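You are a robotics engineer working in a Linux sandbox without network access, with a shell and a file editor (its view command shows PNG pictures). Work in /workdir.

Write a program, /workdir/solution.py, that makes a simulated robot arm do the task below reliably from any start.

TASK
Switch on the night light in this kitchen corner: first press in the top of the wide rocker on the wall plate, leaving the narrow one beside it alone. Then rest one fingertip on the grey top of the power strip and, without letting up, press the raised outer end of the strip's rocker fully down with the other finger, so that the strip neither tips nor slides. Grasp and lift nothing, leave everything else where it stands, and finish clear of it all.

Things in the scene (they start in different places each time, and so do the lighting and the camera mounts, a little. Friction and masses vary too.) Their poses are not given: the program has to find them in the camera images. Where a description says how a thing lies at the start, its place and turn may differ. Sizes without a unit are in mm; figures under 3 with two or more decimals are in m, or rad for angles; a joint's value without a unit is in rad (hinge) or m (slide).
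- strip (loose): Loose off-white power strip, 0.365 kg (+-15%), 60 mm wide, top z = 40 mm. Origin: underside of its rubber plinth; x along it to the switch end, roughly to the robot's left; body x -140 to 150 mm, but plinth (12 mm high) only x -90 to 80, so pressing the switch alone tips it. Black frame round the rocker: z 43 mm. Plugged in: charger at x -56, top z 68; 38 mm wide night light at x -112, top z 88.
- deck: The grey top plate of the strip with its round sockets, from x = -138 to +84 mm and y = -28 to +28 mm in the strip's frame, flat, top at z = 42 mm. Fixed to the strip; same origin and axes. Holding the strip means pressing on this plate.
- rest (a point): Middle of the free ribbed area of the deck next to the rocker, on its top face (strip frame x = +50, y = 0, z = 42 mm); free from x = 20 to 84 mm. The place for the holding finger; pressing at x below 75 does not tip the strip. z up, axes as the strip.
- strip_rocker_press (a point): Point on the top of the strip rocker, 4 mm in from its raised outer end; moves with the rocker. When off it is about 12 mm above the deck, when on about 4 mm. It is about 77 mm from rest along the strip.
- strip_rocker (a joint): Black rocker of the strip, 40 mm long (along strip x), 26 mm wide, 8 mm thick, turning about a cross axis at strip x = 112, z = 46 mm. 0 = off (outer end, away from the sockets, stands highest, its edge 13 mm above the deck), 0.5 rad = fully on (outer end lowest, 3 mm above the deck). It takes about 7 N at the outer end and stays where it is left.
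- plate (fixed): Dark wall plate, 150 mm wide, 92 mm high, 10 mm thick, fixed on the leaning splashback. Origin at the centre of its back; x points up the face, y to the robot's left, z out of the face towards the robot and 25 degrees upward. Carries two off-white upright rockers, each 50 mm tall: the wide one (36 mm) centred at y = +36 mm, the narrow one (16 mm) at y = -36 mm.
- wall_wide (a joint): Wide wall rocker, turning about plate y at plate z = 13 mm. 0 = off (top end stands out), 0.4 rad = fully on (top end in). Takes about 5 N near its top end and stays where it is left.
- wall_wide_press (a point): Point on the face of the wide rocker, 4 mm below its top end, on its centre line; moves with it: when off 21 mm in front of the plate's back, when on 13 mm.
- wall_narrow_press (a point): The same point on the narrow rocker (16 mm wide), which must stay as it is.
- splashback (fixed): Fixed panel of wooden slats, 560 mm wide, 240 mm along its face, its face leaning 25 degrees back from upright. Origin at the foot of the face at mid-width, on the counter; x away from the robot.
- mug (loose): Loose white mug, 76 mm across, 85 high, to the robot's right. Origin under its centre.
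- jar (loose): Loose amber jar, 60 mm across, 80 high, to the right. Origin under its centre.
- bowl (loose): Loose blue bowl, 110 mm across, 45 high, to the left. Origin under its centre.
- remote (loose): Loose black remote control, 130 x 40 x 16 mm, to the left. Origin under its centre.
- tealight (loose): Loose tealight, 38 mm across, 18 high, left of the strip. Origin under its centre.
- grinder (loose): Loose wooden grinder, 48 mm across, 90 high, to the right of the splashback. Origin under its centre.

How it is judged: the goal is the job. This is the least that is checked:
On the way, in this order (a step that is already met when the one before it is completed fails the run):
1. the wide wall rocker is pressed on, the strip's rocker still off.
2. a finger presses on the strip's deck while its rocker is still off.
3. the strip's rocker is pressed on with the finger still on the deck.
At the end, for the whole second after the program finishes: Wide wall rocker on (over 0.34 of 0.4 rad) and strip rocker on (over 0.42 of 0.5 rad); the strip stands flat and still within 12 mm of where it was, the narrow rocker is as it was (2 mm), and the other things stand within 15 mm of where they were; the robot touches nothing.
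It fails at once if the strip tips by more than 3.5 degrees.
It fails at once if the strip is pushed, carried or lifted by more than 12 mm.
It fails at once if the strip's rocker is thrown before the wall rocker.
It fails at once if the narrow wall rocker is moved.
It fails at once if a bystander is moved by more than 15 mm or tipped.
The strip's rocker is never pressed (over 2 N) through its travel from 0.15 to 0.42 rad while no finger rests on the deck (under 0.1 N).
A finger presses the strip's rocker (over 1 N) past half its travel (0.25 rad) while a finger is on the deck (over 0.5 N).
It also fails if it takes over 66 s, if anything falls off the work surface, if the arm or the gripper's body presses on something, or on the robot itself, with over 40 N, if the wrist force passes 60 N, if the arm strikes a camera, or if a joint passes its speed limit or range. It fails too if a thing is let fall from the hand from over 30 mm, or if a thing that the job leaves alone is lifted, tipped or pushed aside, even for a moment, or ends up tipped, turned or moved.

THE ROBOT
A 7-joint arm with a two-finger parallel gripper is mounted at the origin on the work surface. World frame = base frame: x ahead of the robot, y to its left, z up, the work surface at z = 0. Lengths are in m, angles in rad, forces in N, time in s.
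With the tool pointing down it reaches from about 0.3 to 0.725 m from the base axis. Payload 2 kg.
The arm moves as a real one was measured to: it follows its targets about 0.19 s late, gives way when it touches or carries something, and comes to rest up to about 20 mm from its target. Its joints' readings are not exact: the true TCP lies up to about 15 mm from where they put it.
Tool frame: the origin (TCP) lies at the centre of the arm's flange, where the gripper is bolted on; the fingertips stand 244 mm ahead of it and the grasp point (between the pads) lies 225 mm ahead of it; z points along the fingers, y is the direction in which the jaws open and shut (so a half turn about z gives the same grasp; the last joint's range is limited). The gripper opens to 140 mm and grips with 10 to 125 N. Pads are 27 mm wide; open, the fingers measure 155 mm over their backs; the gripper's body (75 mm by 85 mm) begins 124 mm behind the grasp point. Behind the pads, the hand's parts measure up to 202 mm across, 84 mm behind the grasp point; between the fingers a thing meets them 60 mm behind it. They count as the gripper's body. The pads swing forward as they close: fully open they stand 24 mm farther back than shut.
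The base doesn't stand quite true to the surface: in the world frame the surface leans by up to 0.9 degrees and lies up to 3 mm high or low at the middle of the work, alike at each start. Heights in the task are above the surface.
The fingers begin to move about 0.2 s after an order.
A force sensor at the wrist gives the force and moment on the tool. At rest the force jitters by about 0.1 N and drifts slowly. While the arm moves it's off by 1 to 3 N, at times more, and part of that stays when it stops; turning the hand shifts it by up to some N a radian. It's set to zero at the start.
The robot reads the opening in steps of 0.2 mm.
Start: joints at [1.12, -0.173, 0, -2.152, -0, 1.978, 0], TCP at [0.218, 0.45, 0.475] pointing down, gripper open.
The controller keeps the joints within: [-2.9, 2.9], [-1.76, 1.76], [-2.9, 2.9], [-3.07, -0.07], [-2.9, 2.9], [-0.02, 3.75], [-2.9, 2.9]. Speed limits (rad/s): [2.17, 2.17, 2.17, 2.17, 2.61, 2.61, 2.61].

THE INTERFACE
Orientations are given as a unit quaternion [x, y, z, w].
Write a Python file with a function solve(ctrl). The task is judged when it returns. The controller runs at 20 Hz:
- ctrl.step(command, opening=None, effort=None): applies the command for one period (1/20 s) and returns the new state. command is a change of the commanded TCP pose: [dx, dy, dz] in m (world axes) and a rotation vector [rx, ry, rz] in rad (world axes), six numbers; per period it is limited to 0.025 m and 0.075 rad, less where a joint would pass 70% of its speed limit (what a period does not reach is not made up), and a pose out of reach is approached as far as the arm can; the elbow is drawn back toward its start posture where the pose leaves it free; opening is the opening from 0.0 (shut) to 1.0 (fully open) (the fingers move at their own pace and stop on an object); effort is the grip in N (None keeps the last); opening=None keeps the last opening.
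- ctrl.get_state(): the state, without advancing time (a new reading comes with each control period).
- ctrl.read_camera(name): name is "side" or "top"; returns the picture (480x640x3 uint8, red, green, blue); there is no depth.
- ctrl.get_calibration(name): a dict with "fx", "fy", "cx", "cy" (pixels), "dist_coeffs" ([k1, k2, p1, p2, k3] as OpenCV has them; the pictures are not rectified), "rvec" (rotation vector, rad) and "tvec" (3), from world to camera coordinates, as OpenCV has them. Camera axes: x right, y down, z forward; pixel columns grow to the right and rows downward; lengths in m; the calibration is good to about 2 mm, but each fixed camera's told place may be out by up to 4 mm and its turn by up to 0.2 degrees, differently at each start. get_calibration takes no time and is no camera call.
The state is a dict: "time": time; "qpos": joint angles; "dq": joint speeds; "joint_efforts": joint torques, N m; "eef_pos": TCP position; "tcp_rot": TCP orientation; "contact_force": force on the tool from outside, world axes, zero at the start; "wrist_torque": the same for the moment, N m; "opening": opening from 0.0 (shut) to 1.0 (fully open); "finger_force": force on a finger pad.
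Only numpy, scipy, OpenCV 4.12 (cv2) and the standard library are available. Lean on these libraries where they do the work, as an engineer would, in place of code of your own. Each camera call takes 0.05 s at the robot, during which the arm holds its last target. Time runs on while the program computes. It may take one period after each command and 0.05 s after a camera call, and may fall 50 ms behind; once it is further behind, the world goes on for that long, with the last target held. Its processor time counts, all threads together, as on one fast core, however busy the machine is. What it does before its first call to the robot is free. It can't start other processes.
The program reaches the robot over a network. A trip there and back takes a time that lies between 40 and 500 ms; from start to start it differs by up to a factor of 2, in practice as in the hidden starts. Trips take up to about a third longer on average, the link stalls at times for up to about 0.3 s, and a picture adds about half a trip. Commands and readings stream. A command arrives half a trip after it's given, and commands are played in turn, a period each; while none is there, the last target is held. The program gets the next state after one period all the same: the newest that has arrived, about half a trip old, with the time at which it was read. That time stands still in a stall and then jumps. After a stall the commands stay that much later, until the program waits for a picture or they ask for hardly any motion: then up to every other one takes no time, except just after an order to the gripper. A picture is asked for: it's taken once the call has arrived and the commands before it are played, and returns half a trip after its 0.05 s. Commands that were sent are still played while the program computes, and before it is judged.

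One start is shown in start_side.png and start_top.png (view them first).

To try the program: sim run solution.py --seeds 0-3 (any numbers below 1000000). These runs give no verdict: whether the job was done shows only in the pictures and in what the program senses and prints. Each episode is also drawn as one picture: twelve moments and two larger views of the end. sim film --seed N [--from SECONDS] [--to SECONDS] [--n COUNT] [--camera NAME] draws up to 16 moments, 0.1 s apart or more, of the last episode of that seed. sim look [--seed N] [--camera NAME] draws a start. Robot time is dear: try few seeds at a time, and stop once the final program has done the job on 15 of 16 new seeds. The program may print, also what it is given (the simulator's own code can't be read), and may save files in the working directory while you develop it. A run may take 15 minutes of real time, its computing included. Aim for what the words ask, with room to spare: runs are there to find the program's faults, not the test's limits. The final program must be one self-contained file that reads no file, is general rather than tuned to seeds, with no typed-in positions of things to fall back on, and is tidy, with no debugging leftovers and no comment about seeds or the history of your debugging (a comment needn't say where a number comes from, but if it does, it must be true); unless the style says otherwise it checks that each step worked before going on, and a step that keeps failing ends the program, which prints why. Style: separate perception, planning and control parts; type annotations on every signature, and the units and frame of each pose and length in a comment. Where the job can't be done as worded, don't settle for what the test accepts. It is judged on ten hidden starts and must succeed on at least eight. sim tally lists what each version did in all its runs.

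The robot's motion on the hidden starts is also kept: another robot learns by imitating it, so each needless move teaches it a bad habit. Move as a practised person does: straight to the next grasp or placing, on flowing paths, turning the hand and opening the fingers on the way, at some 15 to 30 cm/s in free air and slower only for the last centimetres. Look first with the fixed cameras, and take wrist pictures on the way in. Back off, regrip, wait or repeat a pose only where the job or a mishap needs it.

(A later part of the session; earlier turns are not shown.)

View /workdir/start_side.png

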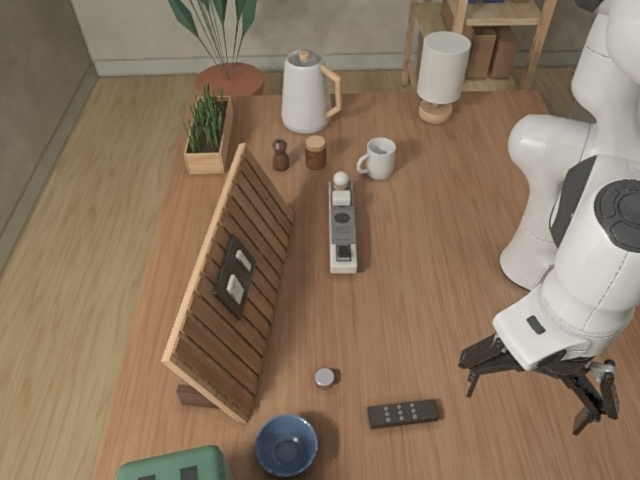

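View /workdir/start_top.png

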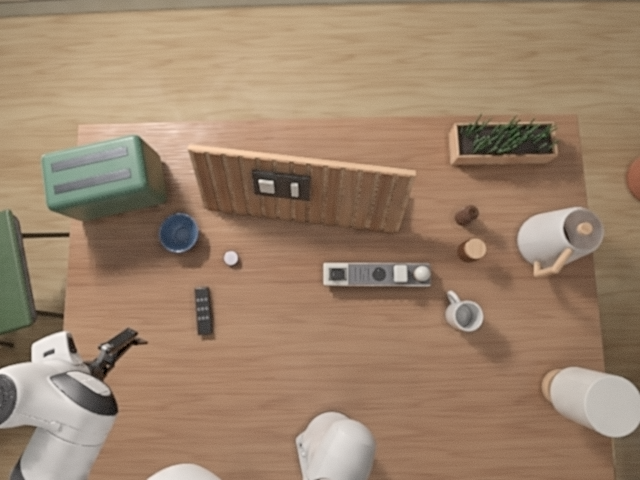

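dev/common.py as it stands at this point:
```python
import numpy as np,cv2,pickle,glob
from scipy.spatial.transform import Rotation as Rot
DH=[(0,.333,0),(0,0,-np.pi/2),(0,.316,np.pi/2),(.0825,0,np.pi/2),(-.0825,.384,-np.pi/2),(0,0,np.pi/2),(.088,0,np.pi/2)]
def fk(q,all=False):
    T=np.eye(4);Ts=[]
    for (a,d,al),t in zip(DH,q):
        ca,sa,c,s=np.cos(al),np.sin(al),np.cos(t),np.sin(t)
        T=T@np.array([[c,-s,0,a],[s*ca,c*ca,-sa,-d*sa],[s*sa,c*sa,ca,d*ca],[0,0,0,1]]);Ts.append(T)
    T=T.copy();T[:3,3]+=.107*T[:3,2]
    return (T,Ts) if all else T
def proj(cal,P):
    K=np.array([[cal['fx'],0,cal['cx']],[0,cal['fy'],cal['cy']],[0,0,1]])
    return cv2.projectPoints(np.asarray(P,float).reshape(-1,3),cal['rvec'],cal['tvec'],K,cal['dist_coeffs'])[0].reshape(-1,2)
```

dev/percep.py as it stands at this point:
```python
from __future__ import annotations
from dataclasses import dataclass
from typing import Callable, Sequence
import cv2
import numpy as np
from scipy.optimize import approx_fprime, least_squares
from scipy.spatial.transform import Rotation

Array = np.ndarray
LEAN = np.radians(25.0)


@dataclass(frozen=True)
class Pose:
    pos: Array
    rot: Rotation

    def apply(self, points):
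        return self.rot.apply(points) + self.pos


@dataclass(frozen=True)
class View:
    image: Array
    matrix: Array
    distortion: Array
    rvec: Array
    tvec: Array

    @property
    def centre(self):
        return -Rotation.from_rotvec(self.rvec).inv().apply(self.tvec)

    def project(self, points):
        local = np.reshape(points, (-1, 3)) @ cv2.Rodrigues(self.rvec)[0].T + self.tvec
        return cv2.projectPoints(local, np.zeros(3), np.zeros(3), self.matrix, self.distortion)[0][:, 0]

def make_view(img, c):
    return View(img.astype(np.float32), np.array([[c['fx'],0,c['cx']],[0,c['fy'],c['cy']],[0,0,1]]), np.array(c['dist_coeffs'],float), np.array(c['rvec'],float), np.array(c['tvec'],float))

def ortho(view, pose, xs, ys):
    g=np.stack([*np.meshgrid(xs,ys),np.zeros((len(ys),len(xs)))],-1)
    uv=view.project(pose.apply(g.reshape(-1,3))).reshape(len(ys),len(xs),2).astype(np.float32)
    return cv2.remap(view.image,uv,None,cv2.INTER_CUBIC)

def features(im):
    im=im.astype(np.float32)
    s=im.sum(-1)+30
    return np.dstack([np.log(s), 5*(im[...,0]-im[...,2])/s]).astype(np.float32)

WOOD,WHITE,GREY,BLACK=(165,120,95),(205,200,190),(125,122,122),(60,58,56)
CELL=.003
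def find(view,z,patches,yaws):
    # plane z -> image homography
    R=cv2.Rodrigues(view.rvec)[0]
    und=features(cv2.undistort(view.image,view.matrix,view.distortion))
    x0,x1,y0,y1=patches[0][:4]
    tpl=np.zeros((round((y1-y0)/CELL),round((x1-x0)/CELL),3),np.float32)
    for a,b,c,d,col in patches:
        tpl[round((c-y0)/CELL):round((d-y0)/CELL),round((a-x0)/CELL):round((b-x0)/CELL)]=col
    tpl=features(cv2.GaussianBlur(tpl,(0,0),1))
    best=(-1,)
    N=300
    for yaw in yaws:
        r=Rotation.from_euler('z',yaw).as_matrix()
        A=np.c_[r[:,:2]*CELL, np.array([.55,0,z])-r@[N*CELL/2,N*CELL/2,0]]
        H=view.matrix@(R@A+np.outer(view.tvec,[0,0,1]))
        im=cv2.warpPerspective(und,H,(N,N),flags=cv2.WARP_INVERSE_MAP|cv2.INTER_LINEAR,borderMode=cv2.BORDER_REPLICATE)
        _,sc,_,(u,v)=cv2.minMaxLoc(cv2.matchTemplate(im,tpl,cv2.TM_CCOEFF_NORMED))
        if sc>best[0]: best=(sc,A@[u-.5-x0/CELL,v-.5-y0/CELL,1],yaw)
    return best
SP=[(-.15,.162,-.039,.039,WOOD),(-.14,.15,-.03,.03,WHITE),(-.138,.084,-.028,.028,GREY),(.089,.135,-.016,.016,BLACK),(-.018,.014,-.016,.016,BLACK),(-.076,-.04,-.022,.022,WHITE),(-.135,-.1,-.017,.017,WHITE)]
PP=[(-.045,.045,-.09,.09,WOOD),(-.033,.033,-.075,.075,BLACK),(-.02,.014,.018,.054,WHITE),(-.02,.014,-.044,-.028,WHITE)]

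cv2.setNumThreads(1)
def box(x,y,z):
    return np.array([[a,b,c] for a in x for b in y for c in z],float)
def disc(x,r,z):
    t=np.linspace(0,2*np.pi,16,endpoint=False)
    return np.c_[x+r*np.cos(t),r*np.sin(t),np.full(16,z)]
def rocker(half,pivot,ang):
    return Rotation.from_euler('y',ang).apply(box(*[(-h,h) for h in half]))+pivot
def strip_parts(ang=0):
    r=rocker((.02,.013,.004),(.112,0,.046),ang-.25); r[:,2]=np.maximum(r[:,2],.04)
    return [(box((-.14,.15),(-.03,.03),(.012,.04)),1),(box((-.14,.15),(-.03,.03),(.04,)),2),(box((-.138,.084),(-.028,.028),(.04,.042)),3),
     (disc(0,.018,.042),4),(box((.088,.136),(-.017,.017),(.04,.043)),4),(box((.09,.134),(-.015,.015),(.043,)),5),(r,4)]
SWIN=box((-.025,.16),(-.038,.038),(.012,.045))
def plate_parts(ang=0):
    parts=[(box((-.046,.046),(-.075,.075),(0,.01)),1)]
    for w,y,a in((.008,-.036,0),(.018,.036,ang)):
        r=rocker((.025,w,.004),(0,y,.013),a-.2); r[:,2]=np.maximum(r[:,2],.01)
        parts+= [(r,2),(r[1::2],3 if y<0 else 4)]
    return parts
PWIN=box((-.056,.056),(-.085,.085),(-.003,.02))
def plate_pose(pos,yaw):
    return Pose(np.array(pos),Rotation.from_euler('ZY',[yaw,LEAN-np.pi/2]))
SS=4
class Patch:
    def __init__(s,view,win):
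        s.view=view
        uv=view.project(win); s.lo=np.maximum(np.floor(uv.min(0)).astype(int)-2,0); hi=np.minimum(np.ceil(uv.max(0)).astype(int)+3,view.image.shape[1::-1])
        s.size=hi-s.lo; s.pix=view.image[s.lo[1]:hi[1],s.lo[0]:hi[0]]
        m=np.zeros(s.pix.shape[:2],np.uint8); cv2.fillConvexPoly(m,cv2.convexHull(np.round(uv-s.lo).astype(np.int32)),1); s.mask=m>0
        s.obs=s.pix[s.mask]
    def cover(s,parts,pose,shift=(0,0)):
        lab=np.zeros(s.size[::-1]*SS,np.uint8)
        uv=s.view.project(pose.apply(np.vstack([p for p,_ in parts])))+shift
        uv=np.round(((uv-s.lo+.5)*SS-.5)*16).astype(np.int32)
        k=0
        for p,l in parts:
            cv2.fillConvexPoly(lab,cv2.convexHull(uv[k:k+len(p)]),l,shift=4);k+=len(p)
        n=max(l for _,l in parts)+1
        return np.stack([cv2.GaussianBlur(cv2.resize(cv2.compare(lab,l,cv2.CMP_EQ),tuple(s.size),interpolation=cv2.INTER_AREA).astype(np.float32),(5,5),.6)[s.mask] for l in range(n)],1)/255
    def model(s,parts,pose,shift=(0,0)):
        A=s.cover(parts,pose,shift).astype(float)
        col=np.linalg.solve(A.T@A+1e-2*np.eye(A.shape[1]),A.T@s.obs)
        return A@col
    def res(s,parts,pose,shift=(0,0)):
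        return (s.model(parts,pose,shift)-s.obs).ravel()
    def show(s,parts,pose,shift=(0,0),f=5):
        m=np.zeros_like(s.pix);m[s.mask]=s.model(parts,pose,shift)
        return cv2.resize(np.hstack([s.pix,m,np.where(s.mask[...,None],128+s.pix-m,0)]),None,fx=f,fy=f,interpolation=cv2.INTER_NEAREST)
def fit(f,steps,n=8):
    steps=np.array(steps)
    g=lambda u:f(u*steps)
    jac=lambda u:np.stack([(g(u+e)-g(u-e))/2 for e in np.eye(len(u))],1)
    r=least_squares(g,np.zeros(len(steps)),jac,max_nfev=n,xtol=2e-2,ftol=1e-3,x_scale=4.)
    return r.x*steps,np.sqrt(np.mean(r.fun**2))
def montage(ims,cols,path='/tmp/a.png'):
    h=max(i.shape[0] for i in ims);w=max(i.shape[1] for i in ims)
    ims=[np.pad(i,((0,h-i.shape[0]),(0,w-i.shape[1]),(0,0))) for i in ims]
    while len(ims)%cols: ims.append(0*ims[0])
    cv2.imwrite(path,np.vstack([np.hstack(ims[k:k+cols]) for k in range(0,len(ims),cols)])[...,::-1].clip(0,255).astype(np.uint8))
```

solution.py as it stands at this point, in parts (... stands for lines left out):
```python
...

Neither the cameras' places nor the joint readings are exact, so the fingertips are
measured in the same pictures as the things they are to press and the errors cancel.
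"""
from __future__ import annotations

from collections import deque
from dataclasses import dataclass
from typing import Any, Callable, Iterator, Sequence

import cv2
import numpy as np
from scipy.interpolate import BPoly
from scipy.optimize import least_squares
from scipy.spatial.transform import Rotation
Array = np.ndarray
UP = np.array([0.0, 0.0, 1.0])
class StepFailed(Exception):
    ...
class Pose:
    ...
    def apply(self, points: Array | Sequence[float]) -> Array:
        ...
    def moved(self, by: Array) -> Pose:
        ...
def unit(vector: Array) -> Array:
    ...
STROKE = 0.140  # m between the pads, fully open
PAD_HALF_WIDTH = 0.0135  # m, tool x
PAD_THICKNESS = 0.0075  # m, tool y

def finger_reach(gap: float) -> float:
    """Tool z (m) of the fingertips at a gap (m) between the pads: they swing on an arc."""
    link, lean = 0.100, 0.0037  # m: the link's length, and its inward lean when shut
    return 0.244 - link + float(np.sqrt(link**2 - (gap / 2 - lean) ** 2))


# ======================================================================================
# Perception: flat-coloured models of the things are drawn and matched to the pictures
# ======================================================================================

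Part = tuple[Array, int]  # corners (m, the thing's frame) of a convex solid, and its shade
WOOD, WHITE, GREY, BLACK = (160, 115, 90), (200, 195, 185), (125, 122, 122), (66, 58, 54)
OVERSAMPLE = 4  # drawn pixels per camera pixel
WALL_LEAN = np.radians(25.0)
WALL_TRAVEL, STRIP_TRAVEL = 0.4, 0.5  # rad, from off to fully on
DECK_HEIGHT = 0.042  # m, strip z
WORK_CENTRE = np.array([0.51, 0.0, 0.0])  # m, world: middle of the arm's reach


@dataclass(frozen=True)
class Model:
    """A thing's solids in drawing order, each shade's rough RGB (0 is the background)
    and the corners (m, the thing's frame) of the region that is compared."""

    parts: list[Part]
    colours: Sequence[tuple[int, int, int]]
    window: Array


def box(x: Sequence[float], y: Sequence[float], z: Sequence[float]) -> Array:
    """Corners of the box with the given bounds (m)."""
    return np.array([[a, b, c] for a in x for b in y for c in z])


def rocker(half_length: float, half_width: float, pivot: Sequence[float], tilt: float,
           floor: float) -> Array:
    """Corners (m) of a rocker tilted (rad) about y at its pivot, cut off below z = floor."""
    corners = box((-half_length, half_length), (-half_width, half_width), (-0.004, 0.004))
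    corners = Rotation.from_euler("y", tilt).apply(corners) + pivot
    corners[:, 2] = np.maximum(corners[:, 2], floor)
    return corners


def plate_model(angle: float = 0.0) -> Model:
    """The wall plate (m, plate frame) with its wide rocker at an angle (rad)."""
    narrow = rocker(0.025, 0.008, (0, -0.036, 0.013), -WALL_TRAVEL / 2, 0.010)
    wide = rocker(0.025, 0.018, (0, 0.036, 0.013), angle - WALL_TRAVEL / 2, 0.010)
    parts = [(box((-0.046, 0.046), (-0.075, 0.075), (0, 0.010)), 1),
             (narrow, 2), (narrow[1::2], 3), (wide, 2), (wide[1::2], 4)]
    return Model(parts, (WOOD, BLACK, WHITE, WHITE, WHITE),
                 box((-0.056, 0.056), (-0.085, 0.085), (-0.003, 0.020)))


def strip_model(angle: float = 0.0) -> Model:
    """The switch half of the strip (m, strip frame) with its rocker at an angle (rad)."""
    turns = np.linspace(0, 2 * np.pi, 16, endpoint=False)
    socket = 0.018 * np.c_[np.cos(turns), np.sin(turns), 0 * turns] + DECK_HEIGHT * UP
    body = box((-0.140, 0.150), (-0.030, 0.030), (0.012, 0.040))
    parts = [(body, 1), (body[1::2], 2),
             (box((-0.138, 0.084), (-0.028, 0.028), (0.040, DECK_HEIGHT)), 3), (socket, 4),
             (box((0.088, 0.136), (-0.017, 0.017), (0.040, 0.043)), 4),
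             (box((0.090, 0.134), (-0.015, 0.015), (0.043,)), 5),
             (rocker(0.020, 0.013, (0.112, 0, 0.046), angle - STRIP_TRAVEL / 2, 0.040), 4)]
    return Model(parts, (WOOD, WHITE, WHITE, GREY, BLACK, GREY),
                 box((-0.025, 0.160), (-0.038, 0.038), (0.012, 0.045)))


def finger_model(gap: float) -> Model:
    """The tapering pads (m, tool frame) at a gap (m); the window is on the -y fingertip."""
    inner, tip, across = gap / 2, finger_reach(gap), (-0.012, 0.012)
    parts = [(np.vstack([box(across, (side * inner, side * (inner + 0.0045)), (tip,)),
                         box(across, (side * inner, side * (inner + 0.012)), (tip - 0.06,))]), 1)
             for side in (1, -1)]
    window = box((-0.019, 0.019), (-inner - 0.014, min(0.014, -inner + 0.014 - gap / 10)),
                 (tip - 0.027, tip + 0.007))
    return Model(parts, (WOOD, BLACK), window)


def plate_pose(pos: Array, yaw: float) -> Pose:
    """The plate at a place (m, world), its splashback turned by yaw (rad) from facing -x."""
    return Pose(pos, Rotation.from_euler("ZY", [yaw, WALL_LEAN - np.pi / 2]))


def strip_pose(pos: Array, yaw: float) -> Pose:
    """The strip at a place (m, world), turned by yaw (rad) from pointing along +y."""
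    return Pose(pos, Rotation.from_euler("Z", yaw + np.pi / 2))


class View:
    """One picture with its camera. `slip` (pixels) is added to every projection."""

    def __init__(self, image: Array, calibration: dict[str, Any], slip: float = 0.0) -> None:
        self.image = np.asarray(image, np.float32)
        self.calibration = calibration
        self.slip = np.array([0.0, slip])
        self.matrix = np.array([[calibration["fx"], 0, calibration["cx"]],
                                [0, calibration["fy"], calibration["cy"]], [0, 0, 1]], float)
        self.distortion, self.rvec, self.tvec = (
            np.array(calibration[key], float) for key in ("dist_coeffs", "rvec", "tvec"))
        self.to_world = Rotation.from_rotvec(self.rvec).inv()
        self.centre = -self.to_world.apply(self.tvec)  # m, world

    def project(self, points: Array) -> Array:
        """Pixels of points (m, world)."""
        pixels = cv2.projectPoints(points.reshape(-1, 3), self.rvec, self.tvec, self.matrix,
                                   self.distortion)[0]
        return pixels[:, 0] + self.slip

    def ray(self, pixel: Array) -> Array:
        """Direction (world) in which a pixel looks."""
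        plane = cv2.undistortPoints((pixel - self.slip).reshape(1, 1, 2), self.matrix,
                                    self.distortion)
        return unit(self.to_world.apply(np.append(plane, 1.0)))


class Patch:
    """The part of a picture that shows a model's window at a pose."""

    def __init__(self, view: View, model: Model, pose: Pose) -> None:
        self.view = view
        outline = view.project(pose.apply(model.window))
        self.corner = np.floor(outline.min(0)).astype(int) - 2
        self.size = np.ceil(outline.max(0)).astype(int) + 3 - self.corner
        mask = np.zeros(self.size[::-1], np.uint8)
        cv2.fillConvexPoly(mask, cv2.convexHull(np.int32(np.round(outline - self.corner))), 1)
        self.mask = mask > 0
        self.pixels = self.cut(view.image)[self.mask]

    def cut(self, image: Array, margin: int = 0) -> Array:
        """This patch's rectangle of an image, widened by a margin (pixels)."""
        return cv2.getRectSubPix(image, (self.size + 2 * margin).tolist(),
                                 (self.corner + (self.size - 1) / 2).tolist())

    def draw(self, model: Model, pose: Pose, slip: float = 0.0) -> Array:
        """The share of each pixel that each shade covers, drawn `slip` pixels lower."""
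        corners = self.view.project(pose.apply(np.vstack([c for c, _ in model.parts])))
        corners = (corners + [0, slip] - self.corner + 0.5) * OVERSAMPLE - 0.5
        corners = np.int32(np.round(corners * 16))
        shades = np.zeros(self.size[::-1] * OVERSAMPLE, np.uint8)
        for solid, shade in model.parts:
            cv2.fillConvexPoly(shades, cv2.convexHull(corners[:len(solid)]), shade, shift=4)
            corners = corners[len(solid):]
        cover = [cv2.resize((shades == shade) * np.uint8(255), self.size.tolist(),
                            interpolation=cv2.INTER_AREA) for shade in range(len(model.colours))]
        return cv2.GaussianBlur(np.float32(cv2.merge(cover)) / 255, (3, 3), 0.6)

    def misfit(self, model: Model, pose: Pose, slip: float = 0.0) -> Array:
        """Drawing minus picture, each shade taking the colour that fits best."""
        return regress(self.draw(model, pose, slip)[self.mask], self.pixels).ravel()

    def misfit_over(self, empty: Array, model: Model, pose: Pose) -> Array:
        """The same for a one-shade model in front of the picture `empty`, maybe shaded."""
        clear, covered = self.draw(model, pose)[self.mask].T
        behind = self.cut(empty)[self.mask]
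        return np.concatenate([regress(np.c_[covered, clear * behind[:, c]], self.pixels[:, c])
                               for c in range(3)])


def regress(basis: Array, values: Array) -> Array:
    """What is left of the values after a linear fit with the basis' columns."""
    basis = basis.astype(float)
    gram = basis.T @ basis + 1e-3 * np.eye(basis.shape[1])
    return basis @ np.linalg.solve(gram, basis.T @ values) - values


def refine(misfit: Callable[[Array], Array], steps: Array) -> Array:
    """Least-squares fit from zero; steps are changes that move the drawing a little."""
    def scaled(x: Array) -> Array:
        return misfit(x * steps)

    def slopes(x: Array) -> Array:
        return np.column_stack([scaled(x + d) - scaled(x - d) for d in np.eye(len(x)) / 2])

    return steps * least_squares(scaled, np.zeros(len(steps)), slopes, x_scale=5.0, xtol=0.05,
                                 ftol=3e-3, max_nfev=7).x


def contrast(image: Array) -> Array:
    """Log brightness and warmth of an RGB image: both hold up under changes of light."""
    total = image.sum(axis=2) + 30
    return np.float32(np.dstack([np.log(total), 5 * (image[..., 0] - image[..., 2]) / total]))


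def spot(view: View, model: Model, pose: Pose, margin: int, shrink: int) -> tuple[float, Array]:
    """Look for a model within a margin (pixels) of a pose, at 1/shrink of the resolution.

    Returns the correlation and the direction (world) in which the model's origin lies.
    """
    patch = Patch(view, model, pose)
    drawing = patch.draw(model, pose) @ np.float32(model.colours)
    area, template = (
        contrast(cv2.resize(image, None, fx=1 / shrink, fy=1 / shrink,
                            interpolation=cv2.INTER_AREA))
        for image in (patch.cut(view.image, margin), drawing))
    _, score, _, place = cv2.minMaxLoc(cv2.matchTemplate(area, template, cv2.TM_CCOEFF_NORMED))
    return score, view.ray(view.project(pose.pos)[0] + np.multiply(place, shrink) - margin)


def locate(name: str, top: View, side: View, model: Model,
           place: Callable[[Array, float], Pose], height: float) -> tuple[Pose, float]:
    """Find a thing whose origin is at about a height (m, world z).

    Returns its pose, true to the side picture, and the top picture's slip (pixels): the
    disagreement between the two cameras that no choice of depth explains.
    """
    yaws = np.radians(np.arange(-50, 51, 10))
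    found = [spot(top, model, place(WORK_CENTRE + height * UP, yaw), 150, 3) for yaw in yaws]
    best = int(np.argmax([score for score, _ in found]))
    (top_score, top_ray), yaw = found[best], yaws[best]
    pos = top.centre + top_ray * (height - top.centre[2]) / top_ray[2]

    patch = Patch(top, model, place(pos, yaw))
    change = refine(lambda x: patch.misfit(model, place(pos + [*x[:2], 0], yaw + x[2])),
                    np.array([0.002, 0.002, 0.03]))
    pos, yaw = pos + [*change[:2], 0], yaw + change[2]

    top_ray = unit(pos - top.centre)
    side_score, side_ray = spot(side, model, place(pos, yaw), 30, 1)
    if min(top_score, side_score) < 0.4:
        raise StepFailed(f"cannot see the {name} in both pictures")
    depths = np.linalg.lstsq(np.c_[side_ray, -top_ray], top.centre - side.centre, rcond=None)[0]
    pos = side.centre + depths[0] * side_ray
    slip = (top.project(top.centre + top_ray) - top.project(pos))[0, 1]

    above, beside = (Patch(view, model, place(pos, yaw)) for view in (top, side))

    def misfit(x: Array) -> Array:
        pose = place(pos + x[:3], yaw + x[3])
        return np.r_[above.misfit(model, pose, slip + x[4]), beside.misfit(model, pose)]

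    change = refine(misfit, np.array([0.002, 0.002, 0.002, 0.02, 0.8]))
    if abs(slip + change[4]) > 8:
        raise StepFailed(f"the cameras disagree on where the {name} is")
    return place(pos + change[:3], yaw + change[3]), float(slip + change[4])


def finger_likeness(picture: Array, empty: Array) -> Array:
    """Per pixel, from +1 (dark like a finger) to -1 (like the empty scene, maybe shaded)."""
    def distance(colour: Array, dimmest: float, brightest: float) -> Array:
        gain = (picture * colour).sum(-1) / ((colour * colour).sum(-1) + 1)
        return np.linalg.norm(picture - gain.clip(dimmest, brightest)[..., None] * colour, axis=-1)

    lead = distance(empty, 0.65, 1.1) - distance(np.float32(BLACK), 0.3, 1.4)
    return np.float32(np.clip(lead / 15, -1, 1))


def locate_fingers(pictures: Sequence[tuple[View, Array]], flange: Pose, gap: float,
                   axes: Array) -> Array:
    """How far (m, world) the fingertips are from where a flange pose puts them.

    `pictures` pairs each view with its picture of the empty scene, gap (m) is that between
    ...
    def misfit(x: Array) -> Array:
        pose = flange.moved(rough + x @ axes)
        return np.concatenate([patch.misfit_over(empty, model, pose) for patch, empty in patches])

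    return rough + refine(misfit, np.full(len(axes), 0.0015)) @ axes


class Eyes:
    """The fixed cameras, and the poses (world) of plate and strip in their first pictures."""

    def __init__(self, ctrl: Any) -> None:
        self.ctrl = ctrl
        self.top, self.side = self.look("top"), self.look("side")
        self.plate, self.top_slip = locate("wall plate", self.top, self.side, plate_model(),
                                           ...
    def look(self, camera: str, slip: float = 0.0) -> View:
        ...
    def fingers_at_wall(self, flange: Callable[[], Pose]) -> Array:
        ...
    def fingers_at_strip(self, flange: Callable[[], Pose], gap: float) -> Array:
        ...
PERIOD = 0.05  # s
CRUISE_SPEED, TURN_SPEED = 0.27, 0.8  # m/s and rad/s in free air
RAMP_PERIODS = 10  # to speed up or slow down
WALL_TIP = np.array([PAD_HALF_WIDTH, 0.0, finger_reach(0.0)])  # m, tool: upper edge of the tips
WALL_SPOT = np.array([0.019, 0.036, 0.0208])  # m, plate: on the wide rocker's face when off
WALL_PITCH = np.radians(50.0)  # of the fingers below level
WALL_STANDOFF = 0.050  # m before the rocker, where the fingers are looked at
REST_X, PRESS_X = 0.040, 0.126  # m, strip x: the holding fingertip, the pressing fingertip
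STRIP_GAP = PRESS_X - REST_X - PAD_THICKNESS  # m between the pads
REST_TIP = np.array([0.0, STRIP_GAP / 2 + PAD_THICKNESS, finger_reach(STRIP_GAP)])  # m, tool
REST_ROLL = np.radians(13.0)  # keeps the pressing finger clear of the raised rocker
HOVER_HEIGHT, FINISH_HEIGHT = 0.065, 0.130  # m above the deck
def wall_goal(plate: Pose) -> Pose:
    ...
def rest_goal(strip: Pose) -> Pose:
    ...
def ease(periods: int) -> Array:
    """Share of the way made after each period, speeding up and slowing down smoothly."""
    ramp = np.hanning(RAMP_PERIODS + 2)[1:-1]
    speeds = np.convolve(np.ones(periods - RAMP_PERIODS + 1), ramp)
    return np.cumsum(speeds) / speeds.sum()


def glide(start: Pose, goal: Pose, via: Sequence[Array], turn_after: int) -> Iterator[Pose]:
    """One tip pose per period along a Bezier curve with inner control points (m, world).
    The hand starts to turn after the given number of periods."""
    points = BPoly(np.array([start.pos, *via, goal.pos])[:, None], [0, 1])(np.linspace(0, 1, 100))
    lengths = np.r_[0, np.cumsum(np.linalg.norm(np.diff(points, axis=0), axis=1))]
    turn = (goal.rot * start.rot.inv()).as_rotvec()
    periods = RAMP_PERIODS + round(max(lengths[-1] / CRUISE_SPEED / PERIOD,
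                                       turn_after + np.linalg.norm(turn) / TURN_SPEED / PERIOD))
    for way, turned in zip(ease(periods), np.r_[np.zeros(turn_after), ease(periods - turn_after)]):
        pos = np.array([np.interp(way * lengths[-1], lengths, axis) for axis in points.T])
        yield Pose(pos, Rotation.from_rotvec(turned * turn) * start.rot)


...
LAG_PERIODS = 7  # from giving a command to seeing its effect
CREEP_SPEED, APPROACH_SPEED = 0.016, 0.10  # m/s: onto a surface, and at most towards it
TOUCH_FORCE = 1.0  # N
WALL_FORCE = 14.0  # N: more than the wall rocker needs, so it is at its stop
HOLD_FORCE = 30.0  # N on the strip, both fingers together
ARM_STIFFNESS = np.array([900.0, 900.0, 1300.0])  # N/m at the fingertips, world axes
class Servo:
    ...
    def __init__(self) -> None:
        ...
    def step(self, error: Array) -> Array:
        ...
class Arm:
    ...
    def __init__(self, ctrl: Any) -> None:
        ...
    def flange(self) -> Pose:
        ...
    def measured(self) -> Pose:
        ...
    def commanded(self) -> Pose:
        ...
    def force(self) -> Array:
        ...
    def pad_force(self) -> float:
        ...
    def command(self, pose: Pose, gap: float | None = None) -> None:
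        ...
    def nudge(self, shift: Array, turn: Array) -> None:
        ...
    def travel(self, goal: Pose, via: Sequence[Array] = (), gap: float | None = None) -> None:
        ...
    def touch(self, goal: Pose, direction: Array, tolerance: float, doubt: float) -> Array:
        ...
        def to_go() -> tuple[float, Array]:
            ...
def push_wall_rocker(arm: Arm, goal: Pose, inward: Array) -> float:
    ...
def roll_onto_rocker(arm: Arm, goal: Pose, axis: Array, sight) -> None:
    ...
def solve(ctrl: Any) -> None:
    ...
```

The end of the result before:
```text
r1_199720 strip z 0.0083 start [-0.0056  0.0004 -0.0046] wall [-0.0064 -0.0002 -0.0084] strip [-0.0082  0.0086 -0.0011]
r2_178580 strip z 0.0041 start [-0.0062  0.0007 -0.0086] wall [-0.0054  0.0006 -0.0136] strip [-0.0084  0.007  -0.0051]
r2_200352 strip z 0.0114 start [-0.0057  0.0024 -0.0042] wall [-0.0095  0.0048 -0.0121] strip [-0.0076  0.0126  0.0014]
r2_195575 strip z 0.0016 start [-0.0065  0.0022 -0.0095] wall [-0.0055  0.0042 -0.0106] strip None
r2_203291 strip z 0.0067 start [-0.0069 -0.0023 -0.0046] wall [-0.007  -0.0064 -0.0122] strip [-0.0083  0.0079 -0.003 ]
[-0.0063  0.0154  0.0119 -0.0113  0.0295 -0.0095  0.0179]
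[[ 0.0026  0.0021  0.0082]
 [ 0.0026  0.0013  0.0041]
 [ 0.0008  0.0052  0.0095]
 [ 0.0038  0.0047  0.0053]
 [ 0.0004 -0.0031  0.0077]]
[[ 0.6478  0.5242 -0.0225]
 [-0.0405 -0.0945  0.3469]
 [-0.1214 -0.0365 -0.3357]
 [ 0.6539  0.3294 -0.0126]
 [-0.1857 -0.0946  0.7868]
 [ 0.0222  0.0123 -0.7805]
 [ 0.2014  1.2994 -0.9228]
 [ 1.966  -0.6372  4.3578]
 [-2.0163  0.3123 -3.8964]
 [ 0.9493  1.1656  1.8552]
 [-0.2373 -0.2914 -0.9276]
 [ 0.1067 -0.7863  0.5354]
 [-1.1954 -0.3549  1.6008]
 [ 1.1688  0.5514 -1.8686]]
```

```bash
cd /workdir; cat > dev/t5.py <<'E'
import sys;sys.path[:0]=['dev','.']
from common import *
np.set_printoptions(suppress=True,linewidth=200,precision=3)
W,H=1500,330;ims=[]
for f in sys.argv[1:]:
    d=pickle.load(open(f,'rb'));L=[s for _,_,s in d['log']];N={a[0]:i for i,a in d['notes']}
    R=Rot.from_quat([s['tcp_rot'] for s in L]);F=np.array([s['contact_force'] for s in L]);M=np.array([s['wrist_torque'] for s in L])
    t=N['touch'];e=N['unroll']+6;F=F-np.median(F[t-11:t-1],0);M=M-np.median(M[t-11:t-1],0)
    y=-R[t].apply([0,1,0]);S=Rot.from_euler('z',np.arctan2(y[1],y[0]));ax=S.apply([0,1,0])
    roll=np.degrees(np.arcsin(-R.apply([0,1,0])[:,2]));gap=L[t]['opening']*.14;tip=np.array([0,gap/2+.0075,.237])
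    z=R.apply([0,0,1]);g=2.15*np.cross(z-z[t],[0,0,-1])@ax
    I=np.arange(t,e);J=I[roll[I]>9.2]
    b=(M@ax-g-np.cross(R.apply(tip),F)@ax);A=np.c_[np.cross(z,F)@ax,F[:,2]];c=np.linalg.lstsq(A[J],b[J])[0];print(f,c,(b-A@c)[J].std())
    r=R.apply(tip+[0,0,.14]);Rr=-(M@ax-g-np.cross(r,F)@ax)/(gap+.0075)
    Fv=F*[0,0,1];raw=-(M@ax-g-np.cross(r,Fv)@ax)/(gap+.0075)
    P=S.inv().apply(R.apply(tip)+np.array([s['eef_pos'] for s in L]));P=(P-P[t])*1e3
    im=np.full((H,W,3),255,np.uint8)
    for v in range(-10,25,5): cv2.line(im,(0,int(H-(v+10)*9.5)),(W,int(H-(v+10)*9.5)),(200,200,200))
    for sig,col in((Rr,(0,0,255)),(raw,(255,0,0)),(roll,(0,0,0)),(P[:,0]*5,(0,160,0)),(P[:,2]*10,(0,160,160))):
        cv2.polylines(im,[np.int32(np.c_[(I-t)*12,H-(sig[I]+10)*9.5])],False,col,1,cv2.LINE_AA)
    for k in('stop','unroll'):
        if k in N: cv2.line(im,((N[k]-1-t)*12,0),((N[k]-1-t)*12,H),(150,150,150))
    cv2.putText(im,f,(5,15),0,.5,(0,0,0));ims.append(im)
cv2.imwrite('/tmp/a.png',np.vstack(ims))
E
python3 dev/t5.py data/r1_199720.pkl data/r2_178580.pkl data/r2_200352.pkl data/r2_203291.pkl
```

View /tmp/a.png

```text
data/r1_199720.pkl [ 0.02 -0.02] 0.053417223779063966
data/r2_178580.pkl [ 0.016 -0.019] 0.062354288910433445
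data/r2_200352.pkl [ 0.059 -0.011] 0.039228606009587816
data/r2_203291.pkl [ 0.117 -0.005] 0.055259182272061204
```

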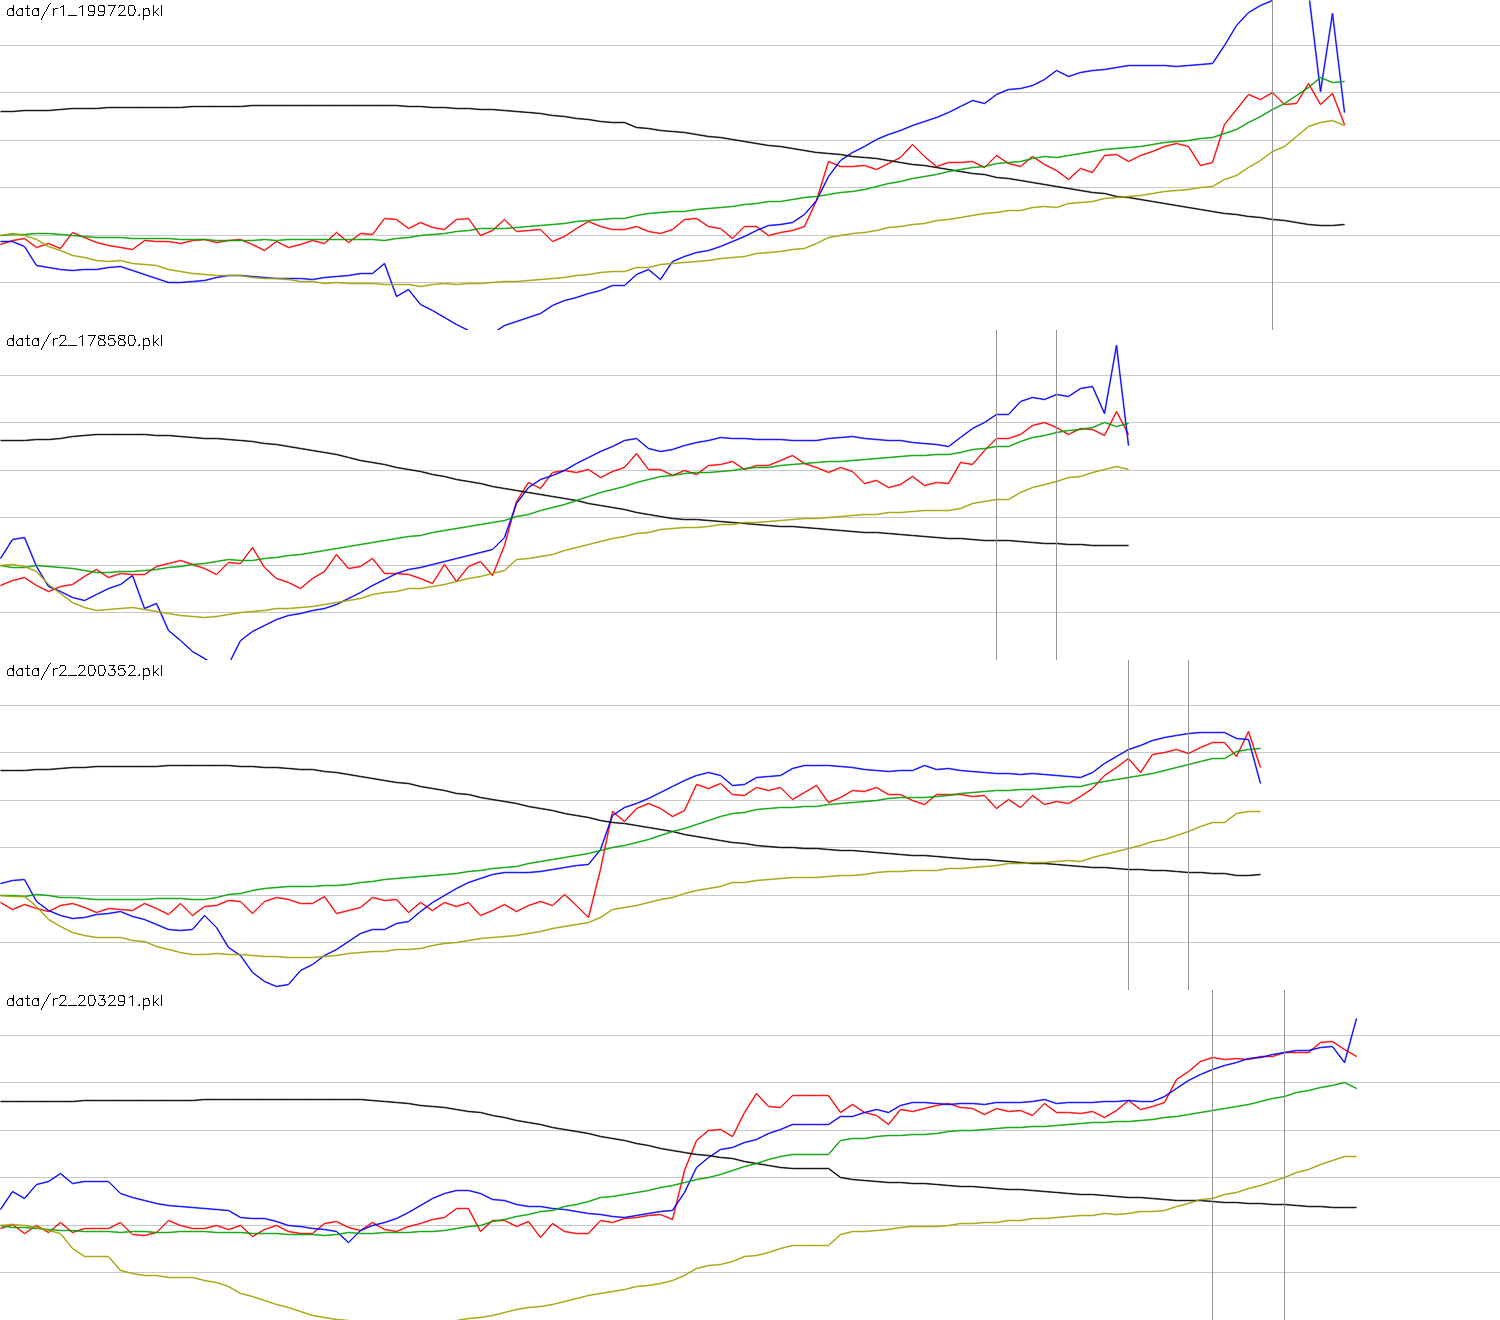

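```bash
cd /workdir; cp solution.py dev/v2.py; python3 - <<'E'
s=open('solution.py').read()
def rep(a,b):
    global s
    assert s.count(a)==1,a
    s=s.replace(a,b)
rep("from dataclasses import dataclass\n","from dataclasses import dataclass, replace\n")
rep('''    body = box((-0.140, 0.150)''','''    switch = rocker(0.020, 0.013, (0.112, 0, 0.046), angle - STRIP_TRAVEL / 2, 0.040)
    body = box((-0.140, 0.150)''')
rep('''(0.043,)), 5),
             (rocker(0.020, 0.013, (0.112, 0, 0.046), angle - STRIP_TRAVEL / 2, 0.040), 4)]
    return Model(parts, (WOOD, WHITE, WHITE, GREY, BLACK, GREY),''','''(0.043,)), 5), (switch, 4), (switch[1::2], 6)]
    return Model(parts, (WOOD, WHITE, WHITE, GREY, BLACK, GREY, BLACK),''')
a=s.index('class Eyes:')
s=s[:a]+'''def rocker_angle(view: View, model_at: Callable[[float], Model], pose: Pose, window: Array,
                 travel: float) -> float:
    """The angle (rad) of a rocker that best explains a window (m, the thing's frame)."""
    patch = Patch(view, replace(model_at(0.0), window=window), pose)
    angles = np.linspace(0, travel, 11)
    return float(min(angles, key=lambda a: np.sum(patch.misfit(model_at(a), pose) ** 2)))


class Eyes:
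    """The fixed cameras, and the poses (world) of plate and strip in their first pictures."""

    def __init__(self, ctrl: Any) -> None:
        self.ctrl = ctrl
        self.top, self.side = self.look("top"), self.look("side")
        self.plate, self.top_slip = locate("wall plate", self.top, self.side, plate_model(),
                                           plate_pose, 0.13)
        self.strip, _ = locate("power strip", self.top, self.side, strip_model(), strip_pose, 0.0)

    def look(self, camera: str, slip: float = 0.0) -> View:
        """Take a picture."""
        return View(self.ctrl.read_camera(camera), self.ctrl.get_calibration(camera), slip)

    def fingers_at_wall(self, top: View, side: View, flange: Pose) -> Array:
        """Error (m, world) of a flange pose, from the shut fingers in both pictures."""
        pictures = [(top, self.top.image), (side, self.side.image)]
        return locate_fingers(pictures, flange, 0.0, np.eye(3))

    def fingers_at_strip(self, side: View, flange: Pose, gap: float) -> Array:
        """The same at a gap (m), but only across the side camera's line of sight, as the
        arm hides the fingers from above."""
        sight = unit(flange.apply(finger_reach(gap) * UP) - side.centre)
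        across = unit(np.cross(sight, UP))
        return locate_fingers([(side, self.side.image)], flange, gap,
                              np.array([across, np.cross(sight, across)]))

    def wall_angle(self, side: View) -> float:
        """Angle (rad) of the wide wall rocker in a side picture."""
        window = box((-0.035, 0.035), (0.008, 0.064), (0.008, 0.024))
        return rocker_angle(side, plate_model, self.plate, window, WALL_TRAVEL)

    def strip_angle(self, side: View) -> float:
        """Angle (rad) of the strip's rocker in a side picture."""
        window = box((0.080, 0.145), (-0.024, 0.024), (0.040, 0.050))
        return rocker_angle(side, strip_model, self.strip, window, STRIP_TRAVEL)


# ======================================================================================
# Planning: where the fingertips go. A tip pose is the place (m, world) of a chosen point
# on the fingertips together with the orientation of the tool.
# ======================================================================================

PERIOD = 0.05  # s
CRUISE_SPEED, TURN_SPEED = 0.27, 0.7  # m/s and rad/s in free air
RAMP_PERIODS = 10  # to speed up or slow down

WALL_TIP = np.array([PAD_HALF_WIDTH, 0.0, finger_reach(0.0)])  # m, tool: upper edge of the tips
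WALL_SPOT = np.array([0.018, 0.036, 0.0206])  # m, plate: on the wide rocker's face when off
WALL_PITCH = np.radians(55.0)  # below level; any steeper and the wrist hides the fingertips

REST_X, PRESS_X = 0.037, 0.1265  # m, strip x: the edges of the pads that bear on deck and rocker
STRIP_GAP = PRESS_X - REST_X - PAD_THICKNESS  # m between the pads
REST_TIP = np.array([0.0, STRIP_GAP / 2 + PAD_THICKNESS, finger_reach(STRIP_GAP)])  # m, tool
REST_ROLL = np.radians(12.5)  # keeps the pressing finger clear of the raised rocker
FINISH_HEIGHT = 0.13  # m above the deck


@dataclass(frozen=True)
class Approach:
    """A way onto a surface, all in the world frame."""

    lookout: Pose  # tip pose (m) at which the fingers are looked at
    goal: Pose  # tip pose (m) on the surface
    direction: Array  # of the last, straight stretch
    gauge: Array  # 1/m: turns a way off that line into shares of what is tolerated


def plan_wall(plate: Pose) -> Approach:
    """Square onto the wide rocker. The hand heads straight out from the base, since the
    wrist is nearly straight here and any other heading would swing the whole arm."""
    pos = plate.apply(WALL_SPOT)
    heading = np.arctan2(pos[1], pos[0])
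    goal = Pose(pos, Rotation.from_euler("ZYX", [heading, WALL_PITCH - np.pi / 2, np.pi]))
    upward, leftward, outward = plate.rot.apply(np.eye(3))
    return Approach(goal.moved(0.05 * outward), goal, -outward,
                    np.array([upward / 0.0025, leftward / 0.005]))


def plan_strip(strip: Pose, camera: Array) -> Approach:
    """Onto the deck, jaws along the strip and the -y finger raised over the rocker.

    The line of approach is the line of sight of the side camera (m, world), so the fingers
    land in the right place although that camera cannot tell how far away they are.
    """
    hand = strip.rot * Rotation.from_euler("ZX", [-np.pi / 2, np.pi + REST_ROLL])
    goal = Pose(strip.apply([REST_X, 0.0, DECK_HEIGHT]), hand)
    sight = unit(strip.apply([PRESS_X, 0.0, DECK_HEIGHT + 0.02]) - camera)
    onto_deck = np.eye(3) - np.outer(sight, UP) / sight[2]
    along, across, _ = strip.rot.apply(np.eye(3))
    return Approach(goal.moved(0.05 * UP - 0.025 * sight), goal, sight,
                    np.array([along / 0.0015, across / 0.004]) @ onto_deck)


'''+s[s.index('def ease('):s.index('# ====',s.index('def glide('))]+'''# ======================================================================================
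# Control
# ======================================================================================

TRIES = 3
LAG_PERIODS = 6  # from giving a command to seeing its effect
CREEP_SPEED, APPROACH_SPEED = 0.016, 0.10  # m/s: onto a surface, and at most towards it
TOUCH_FORCE, BUMP_FORCE = 1.0, 12.0  # N: on the pads, and on anything else
WALL_FORCE = 12.0  # N: more than the wall rocker needs, so it is at its stop
HOLD_FORCE = 30.0  # N on the strip, both fingers together
ARM_STIFFNESS = np.array([900.0, 900.0, 1400.0])  # N/m at the fingertips, along world axes
SENSOR_ORIGIN = np.array([0.0, 0.0, -0.14])  # m, tool: the point the moments refer to
HAND_MOMENT = 2.15  # N m: the weight of the hand held level, about that point
FULL_ROLL = np.radians(5.0)  # of the hand, while the strip's rocker goes from off to on
ROLL_SPEED, SLOW_ROLL_SPEED = np.radians(4.0), np.radians(1.3)  # rad/s


class Servo:
    """Turns errors into steps, allowing for the steps whose effect is not yet seen."""

    def __init__(self) -> None:
        self.pending: deque[Array] = deque([np.zeros(3)], maxlen=LAG_PERIODS)

    def step(self, error: Array) -> Array:
        """This period's share of an error (m, world)."""
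        self.pending.append(0.25 * (error - np.sum(self.pending, axis=0)))
        return self.pending[-1]


class Arm:
    """Commands and measures the pose (world) of `tip`, a point (m) of the tool frame."""

    def __init__(self, ctrl: Any) -> None:
        self.ctrl = ctrl
        self.tip = WALL_TIP
        self.offset = np.zeros(3)  # m, world: true place minus the joints' reading
        self.state = ctrl.get_state()
        self.stalled = False
        self.target = self.flange()  # as commanded, without the offset

    def flange(self) -> Pose:
        """The flange's latest measured pose."""
        state = self.ctrl.get_state()
        return Pose(state["eef_pos"] + self.offset, Rotation.from_quat(state["tcp_rot"]))

    def measured(self) -> Pose:
        """The tip's latest measured pose."""
        flange = self.flange()
        return Pose(flange.apply(self.tip), flange.rot)

    def commanded(self) -> Pose:
        """The tip pose last commanded."""
        return Pose(self.target.apply(self.tip) + self.offset, self.target.rot)

    def wrench(self) -> Array:
        """Force (N) and moment (N m) on the tool in world axes, less the hand's own weight."""
        weight = HAND_MOMENT * np.cross(self.measured().rot.apply(UP), -UP)
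        return np.r_[self.state["contact_force"], self.state["wrist_torque"] - weight]

    def touching(self) -> bool:
        """Whether a pad presses on something."""
        return 2 * self.state["finger_force"] > TOUCH_FORCE

    def command(self, pose: Pose, gap: float | None = None) -> None:
        """Command a tip pose, and optionally a gap (m) between the pads, for one period."""
        target = Pose(pose.pos - self.offset - pose.rot.apply(self.tip), pose.rot)
        change = np.r_[target.pos - self.target.pos,
                       (target.rot * self.target.rot.inv()).as_rotvec()]
        state = self.ctrl.step(change, None if gap is None else gap / STROKE)
        self.stalled = state["time"] <= self.state["time"]
        self.state, self.target = state, target

    def nudge(self, shift: Array, turn: Array | Sequence[float] = (0, 0, 0)) -> None:
        """Shift (m) the command and turn it (rad) about the tip, in world axes. While the
        link is stalled, hold still, so that no blind commands pile up."""
        pose = self.commanded()
        self.command(Pose(pose.pos + shift, Rotation.from_rotvec(turn) * pose.rot))
        while self.stalled:
            self.command(self.commanded())

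    def travel(self, goal: Pose, via: Sequence[Array] = (), gap: float | None = None) -> None:
        """Glide to a tip pose and come to rest. The hand turns and takes up a new gap (m)
        on the way; if it starts from touching something, only once it is clear."""
        wait = 6 if self.touching() else 0  # periods
        for period, pose in enumerate(glide(self.commanded(), goal, via, wait)):
            self.command(pose, gap if period >= 1.5 * wait else None)
        for _ in range(round(1.5 / PERIOD)):
            before = self.measured().pos
            self.nudge(np.zeros(3))
            if np.linalg.norm(self.measured().pos - before) < 0.02 * PERIOD:
                break

    def touch(self, approach: Approach) -> Array:
        """Merge onto the line of approach and follow it until the fingers touch, creeping
        at the end and only when on the line. Returns the wrench from just before."""
        def to_go() -> tuple[float, Array]:
            way = approach.goal.pos - self.measured().pos
            return way @ approach.direction, way - (way @ approach.direction) * approach.direction

        steer, advances = Servo(), deque([0.0], maxlen=LAG_PERIODS)
        readings = deque([self.wrench()], maxlen=10)
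        _, first_aside = to_go()
        turn = (approach.goal.rot * self.measured().rot.inv()).as_rotvec()
        merge = np.r_[ease(RAMP_PERIODS + 4), np.ones(round(8.0 / PERIOD))]
        for merged, share in zip(merge, np.diff(merge, prepend=0)):
            if self.touching():
                return np.median(readings, axis=0)
            readings.append(self.wrench())
            if np.linalg.norm((readings[-1] - readings[0])[:3]) > BUMP_FORCE:
                raise StepFailed("the hand ran into something")
            ahead, aside = to_go()  # m
            if ahead < -0.03:
                raise StepFailed("the fingers met nothing where the surface was seen")
            speed = np.clip(3.5 * (ahead - 0.003 - sum(advances)), CREEP_SPEED, APPROACH_SPEED)
            if ahead < 0.008:
                speed *= np.clip(2 - np.abs(approach.gauge @ aside).max(), 0, 1)
            advances.append(min(speed * PERIOD, advances[-1] + 0.001))
            correction = steer.step(aside - (1 - merged) * first_aside)
            self.nudge(advances[-1] * approach.direction + correction, share * turn)
        raise StepFailed("the fingers could not be brought onto their line of approach")

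    def let_up(self, periods: int) -> None:
        """Take the push off without sliding: bring the command back to where the tip is."""
        way = self.measured().pos - self.commanded().pos
        for _ in range(periods):
            self.command(self.commanded().moved(way / periods))


def push_wall_rocker(arm: Arm, approach: Approach) -> float:
    """Push the rocker up to its stop, slowing towards it; returns how far (m) it gave."""
    zero = arm.touch(approach)
    first, gave = arm.measured().pos, 0.0
    for _ in range(round(4.0 / PERIOD)):
        gave = (arm.measured().pos - first) @ approach.direction
        if (zero - arm.wrench())[:3] @ approach.direction > WALL_FORCE:
            arm.let_up(4)
            return gave
        speed = np.interp(gave, (0.001, 0.004), (CREEP_SPEED, CREEP_SPEED / 2))
        arm.nudge(speed * PERIOD * approach.direction)
    raise StepFailed("the wall rocker's stop was not felt")


def rocker_load(arm: Arm, wrench: Array, axis: Array) -> Array:
    """The pressing finger's force (N), from the moment about the holding fingertip around
    an axis (world). The second value leaves out the noisy level force: smooth, but it drifts."""
    lever = arm.measured().rot.apply(REST_TIP - SENSOR_ORIGIN)
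    moments = np.cross(lever, [wrench[:3], wrench[2] * UP]) - wrench[3:]
    return moments @ axis / (PRESS_X - REST_X)


def roll_onto_rocker(arm: Arm, approach: Approach, axis: Array, angle: float) -> None:
    """Rest one finger on the deck and roll the hand about it, around the strip's cross axis
    (world), until the other has taken the rocker from an angle (rad) to its stop."""
    zero = arm.touch(approach)
    hold = Servo()
    loads: list[Array] = []  # N, since the finger met the rocker
    off_roll = -np.inf  # rad: the hand's roll at which it meets the rocker when off
    for _ in range(round(10.0 / PERIOD)):
        wrench = arm.wrench() - zero
        load = rocker_load(arm, wrench, axis)
        roll = np.arcsin(-arm.measured().rot.apply([0, 1, 0])[2])
        if not loads and load[0] > 5.0 and roll < REST_ROLL - FULL_ROLL / 2:
            off_roll = roll + FULL_ROLL * angle / STRIP_TRAVEL
        if np.isfinite(off_roll):
            loads.append(load)
        progress = (off_roll - roll) / FULL_ROLL
        at_stop = (progress > 0.75 and len(loads) >= 12
                   and min(np.mean(loads[-2:], axis=0) - np.median(loads[-12:-3], axis=0)) > 2.0)
        if at_stop or progress > 1.25 or roll < 0:
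            break
        speed = SLOW_ROLL_SPEED if progress > 0.3 or (angle > 0 and loads) else ROLL_SPEED
        held = wrench[2] > (0.7 if loads else 0.4) * HOLD_FORCE
        arm.nudge(hold.step((wrench[:3] - HOLD_FORCE * UP) / ARM_STIFFNESS),
                  held * speed * PERIOD * axis)
    for _ in range(4):  # the pressing finger lets go first
        arm.nudge(np.zeros(3), -FULL_ROLL / 5 * axis)
    arm.let_up(6)


def persist(step: Callable[[int], Any], back_off: Callable[[], None]) -> Any:
    """Try a step, which is told the number of its earlier tries, until it works."""
    for earlier in range(TRIES):
        try:
            return step(earlier)
        except StepFailed as why:
            print(f"try {earlier + 1} of {TRIES} failed: {why}")
            back_off()
            last = why
    raise last


def switch_wall(arm: Arm, eyes: Eyes, approach: Approach) -> None:
    """From the lookout, press the wide wall rocker on."""
    def step(earlier: int) -> None:
        top, side = eyes.look("top", eyes.top_slip), eyes.look("side")
        if earlier and eyes.wall_angle(side) > 0.85 * WALL_TRAVEL:
            return
        arm.offset += eyes.fingers_at_wall(top, side, arm.flange())
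        gave = push_wall_rocker(arm, approach)
        if not 0.005 < gave < 0.015:
            raise StepFailed(f"the wall rocker gave {1000 * gave:.1f} mm, which is not its travel")

    persist(step, lambda: arm.travel(approach.lookout))


def switch_strip(arm: Arm, eyes: Eyes, approach: Approach) -> None:
    """From the lookout, hold the strip, press its rocker on and lift the hand clear."""
    def step(earlier: int) -> None:
        side = eyes.look("side")
        arm.offset += eyes.fingers_at_strip(side, arm.flange(), STRIP_GAP)
        roll_onto_rocker(arm, approach, eyes.strip.rot.apply([0, 1, 0]),
                         eyes.strip_angle(side) if earlier else 0.0)
        arm.travel(arm.commanded().moved(FINISH_HEIGHT * UP))
        angle = eyes.strip_angle(eyes.look("side"))
        if angle < 0.85 * STRIP_TRAVEL:
            raise StepFailed(f"the strip's rocker stands at {angle:.2f} rad, not fully on")

    persist(step, lambda: arm.travel(approach.lookout))


def solve(ctrl: Any) -> None:
    """Do the job, or print why it could not be done."""
    cv2.setNumThreads(1)
    arm = Arm(ctrl)
    try:
        eyes = persist(lambda _: Eyes(ctrl), lambda: None)
        wall, strip = plan_wall(eyes.plate), plan_strip(eyes.strip, eyes.side.centre)
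        arm.travel(wall.lookout, gap=0.0)
        switch_wall(arm, eyes, wall)
        arm.tip = REST_TIP
        via = [arm.commanded().pos - 0.07 * wall.direction, strip.lookout.pos + 0.04 * UP]
        arm.travel(strip.lookout, via, STRIP_GAP)
        switch_strip(arm, eyes, strip)
    except StepFailed as why:
        print(f"Stopped: {why}.")
    else:
        print("Both rockers are on.")
'''
open('solution.py','w').write(s)
E
cat > dev/t6.py <<'E'
import sys;sys.path[:0]=['dev','.']
from common import *
import solution as S
class C:
    def __init__(s,d): s.d=d;s.k=0
    def read_camera(s,n): s.k+=1;return s.d['pics'][s.k-1][1]
    def get_calibration(s,n): return s.d['cal'][n]
if __name__=='__main__':
  for f in sys.argv[1:]:
    d=pickle.load(open(f,'rb'));e=S.Eyes(C(d));V=[S.View(p[1],d['cal']['side']) for p in d['pics'] if p[0]=='side']
    print(f,'wall',[round(e.wall_angle(v),2) for v in V],'strip',[round(e.strip_angle(v),2) for v in V])
E
OMP_NUM_THREADS=1 python3 dev/t6.py data/r*.pkl
```

```text
data/r1_199720.pkl wall [0.0, 0.0, 0.4, 0.4] strip [0.0, 0.0, 0.0, 0.5]
data/r2_178580.pkl wall [0.0, 0.0, 0.36, 0.36] strip [0.0, 0.0, 0.0, 0.5]
data/r2_195575.pkl wall [0.0, 0.0] strip [0.0, 0.0]
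data/r2_200352.pkl wall [0.0, 0.0, 0.4, 0.4] strip [0.0, 0.0, 0.0, 0.35]
data/r2_203291.pkl wall [0.0, 0.0, 0.4, 0.4] strip [0.0, 0.0, 0.0, 0.4]
```

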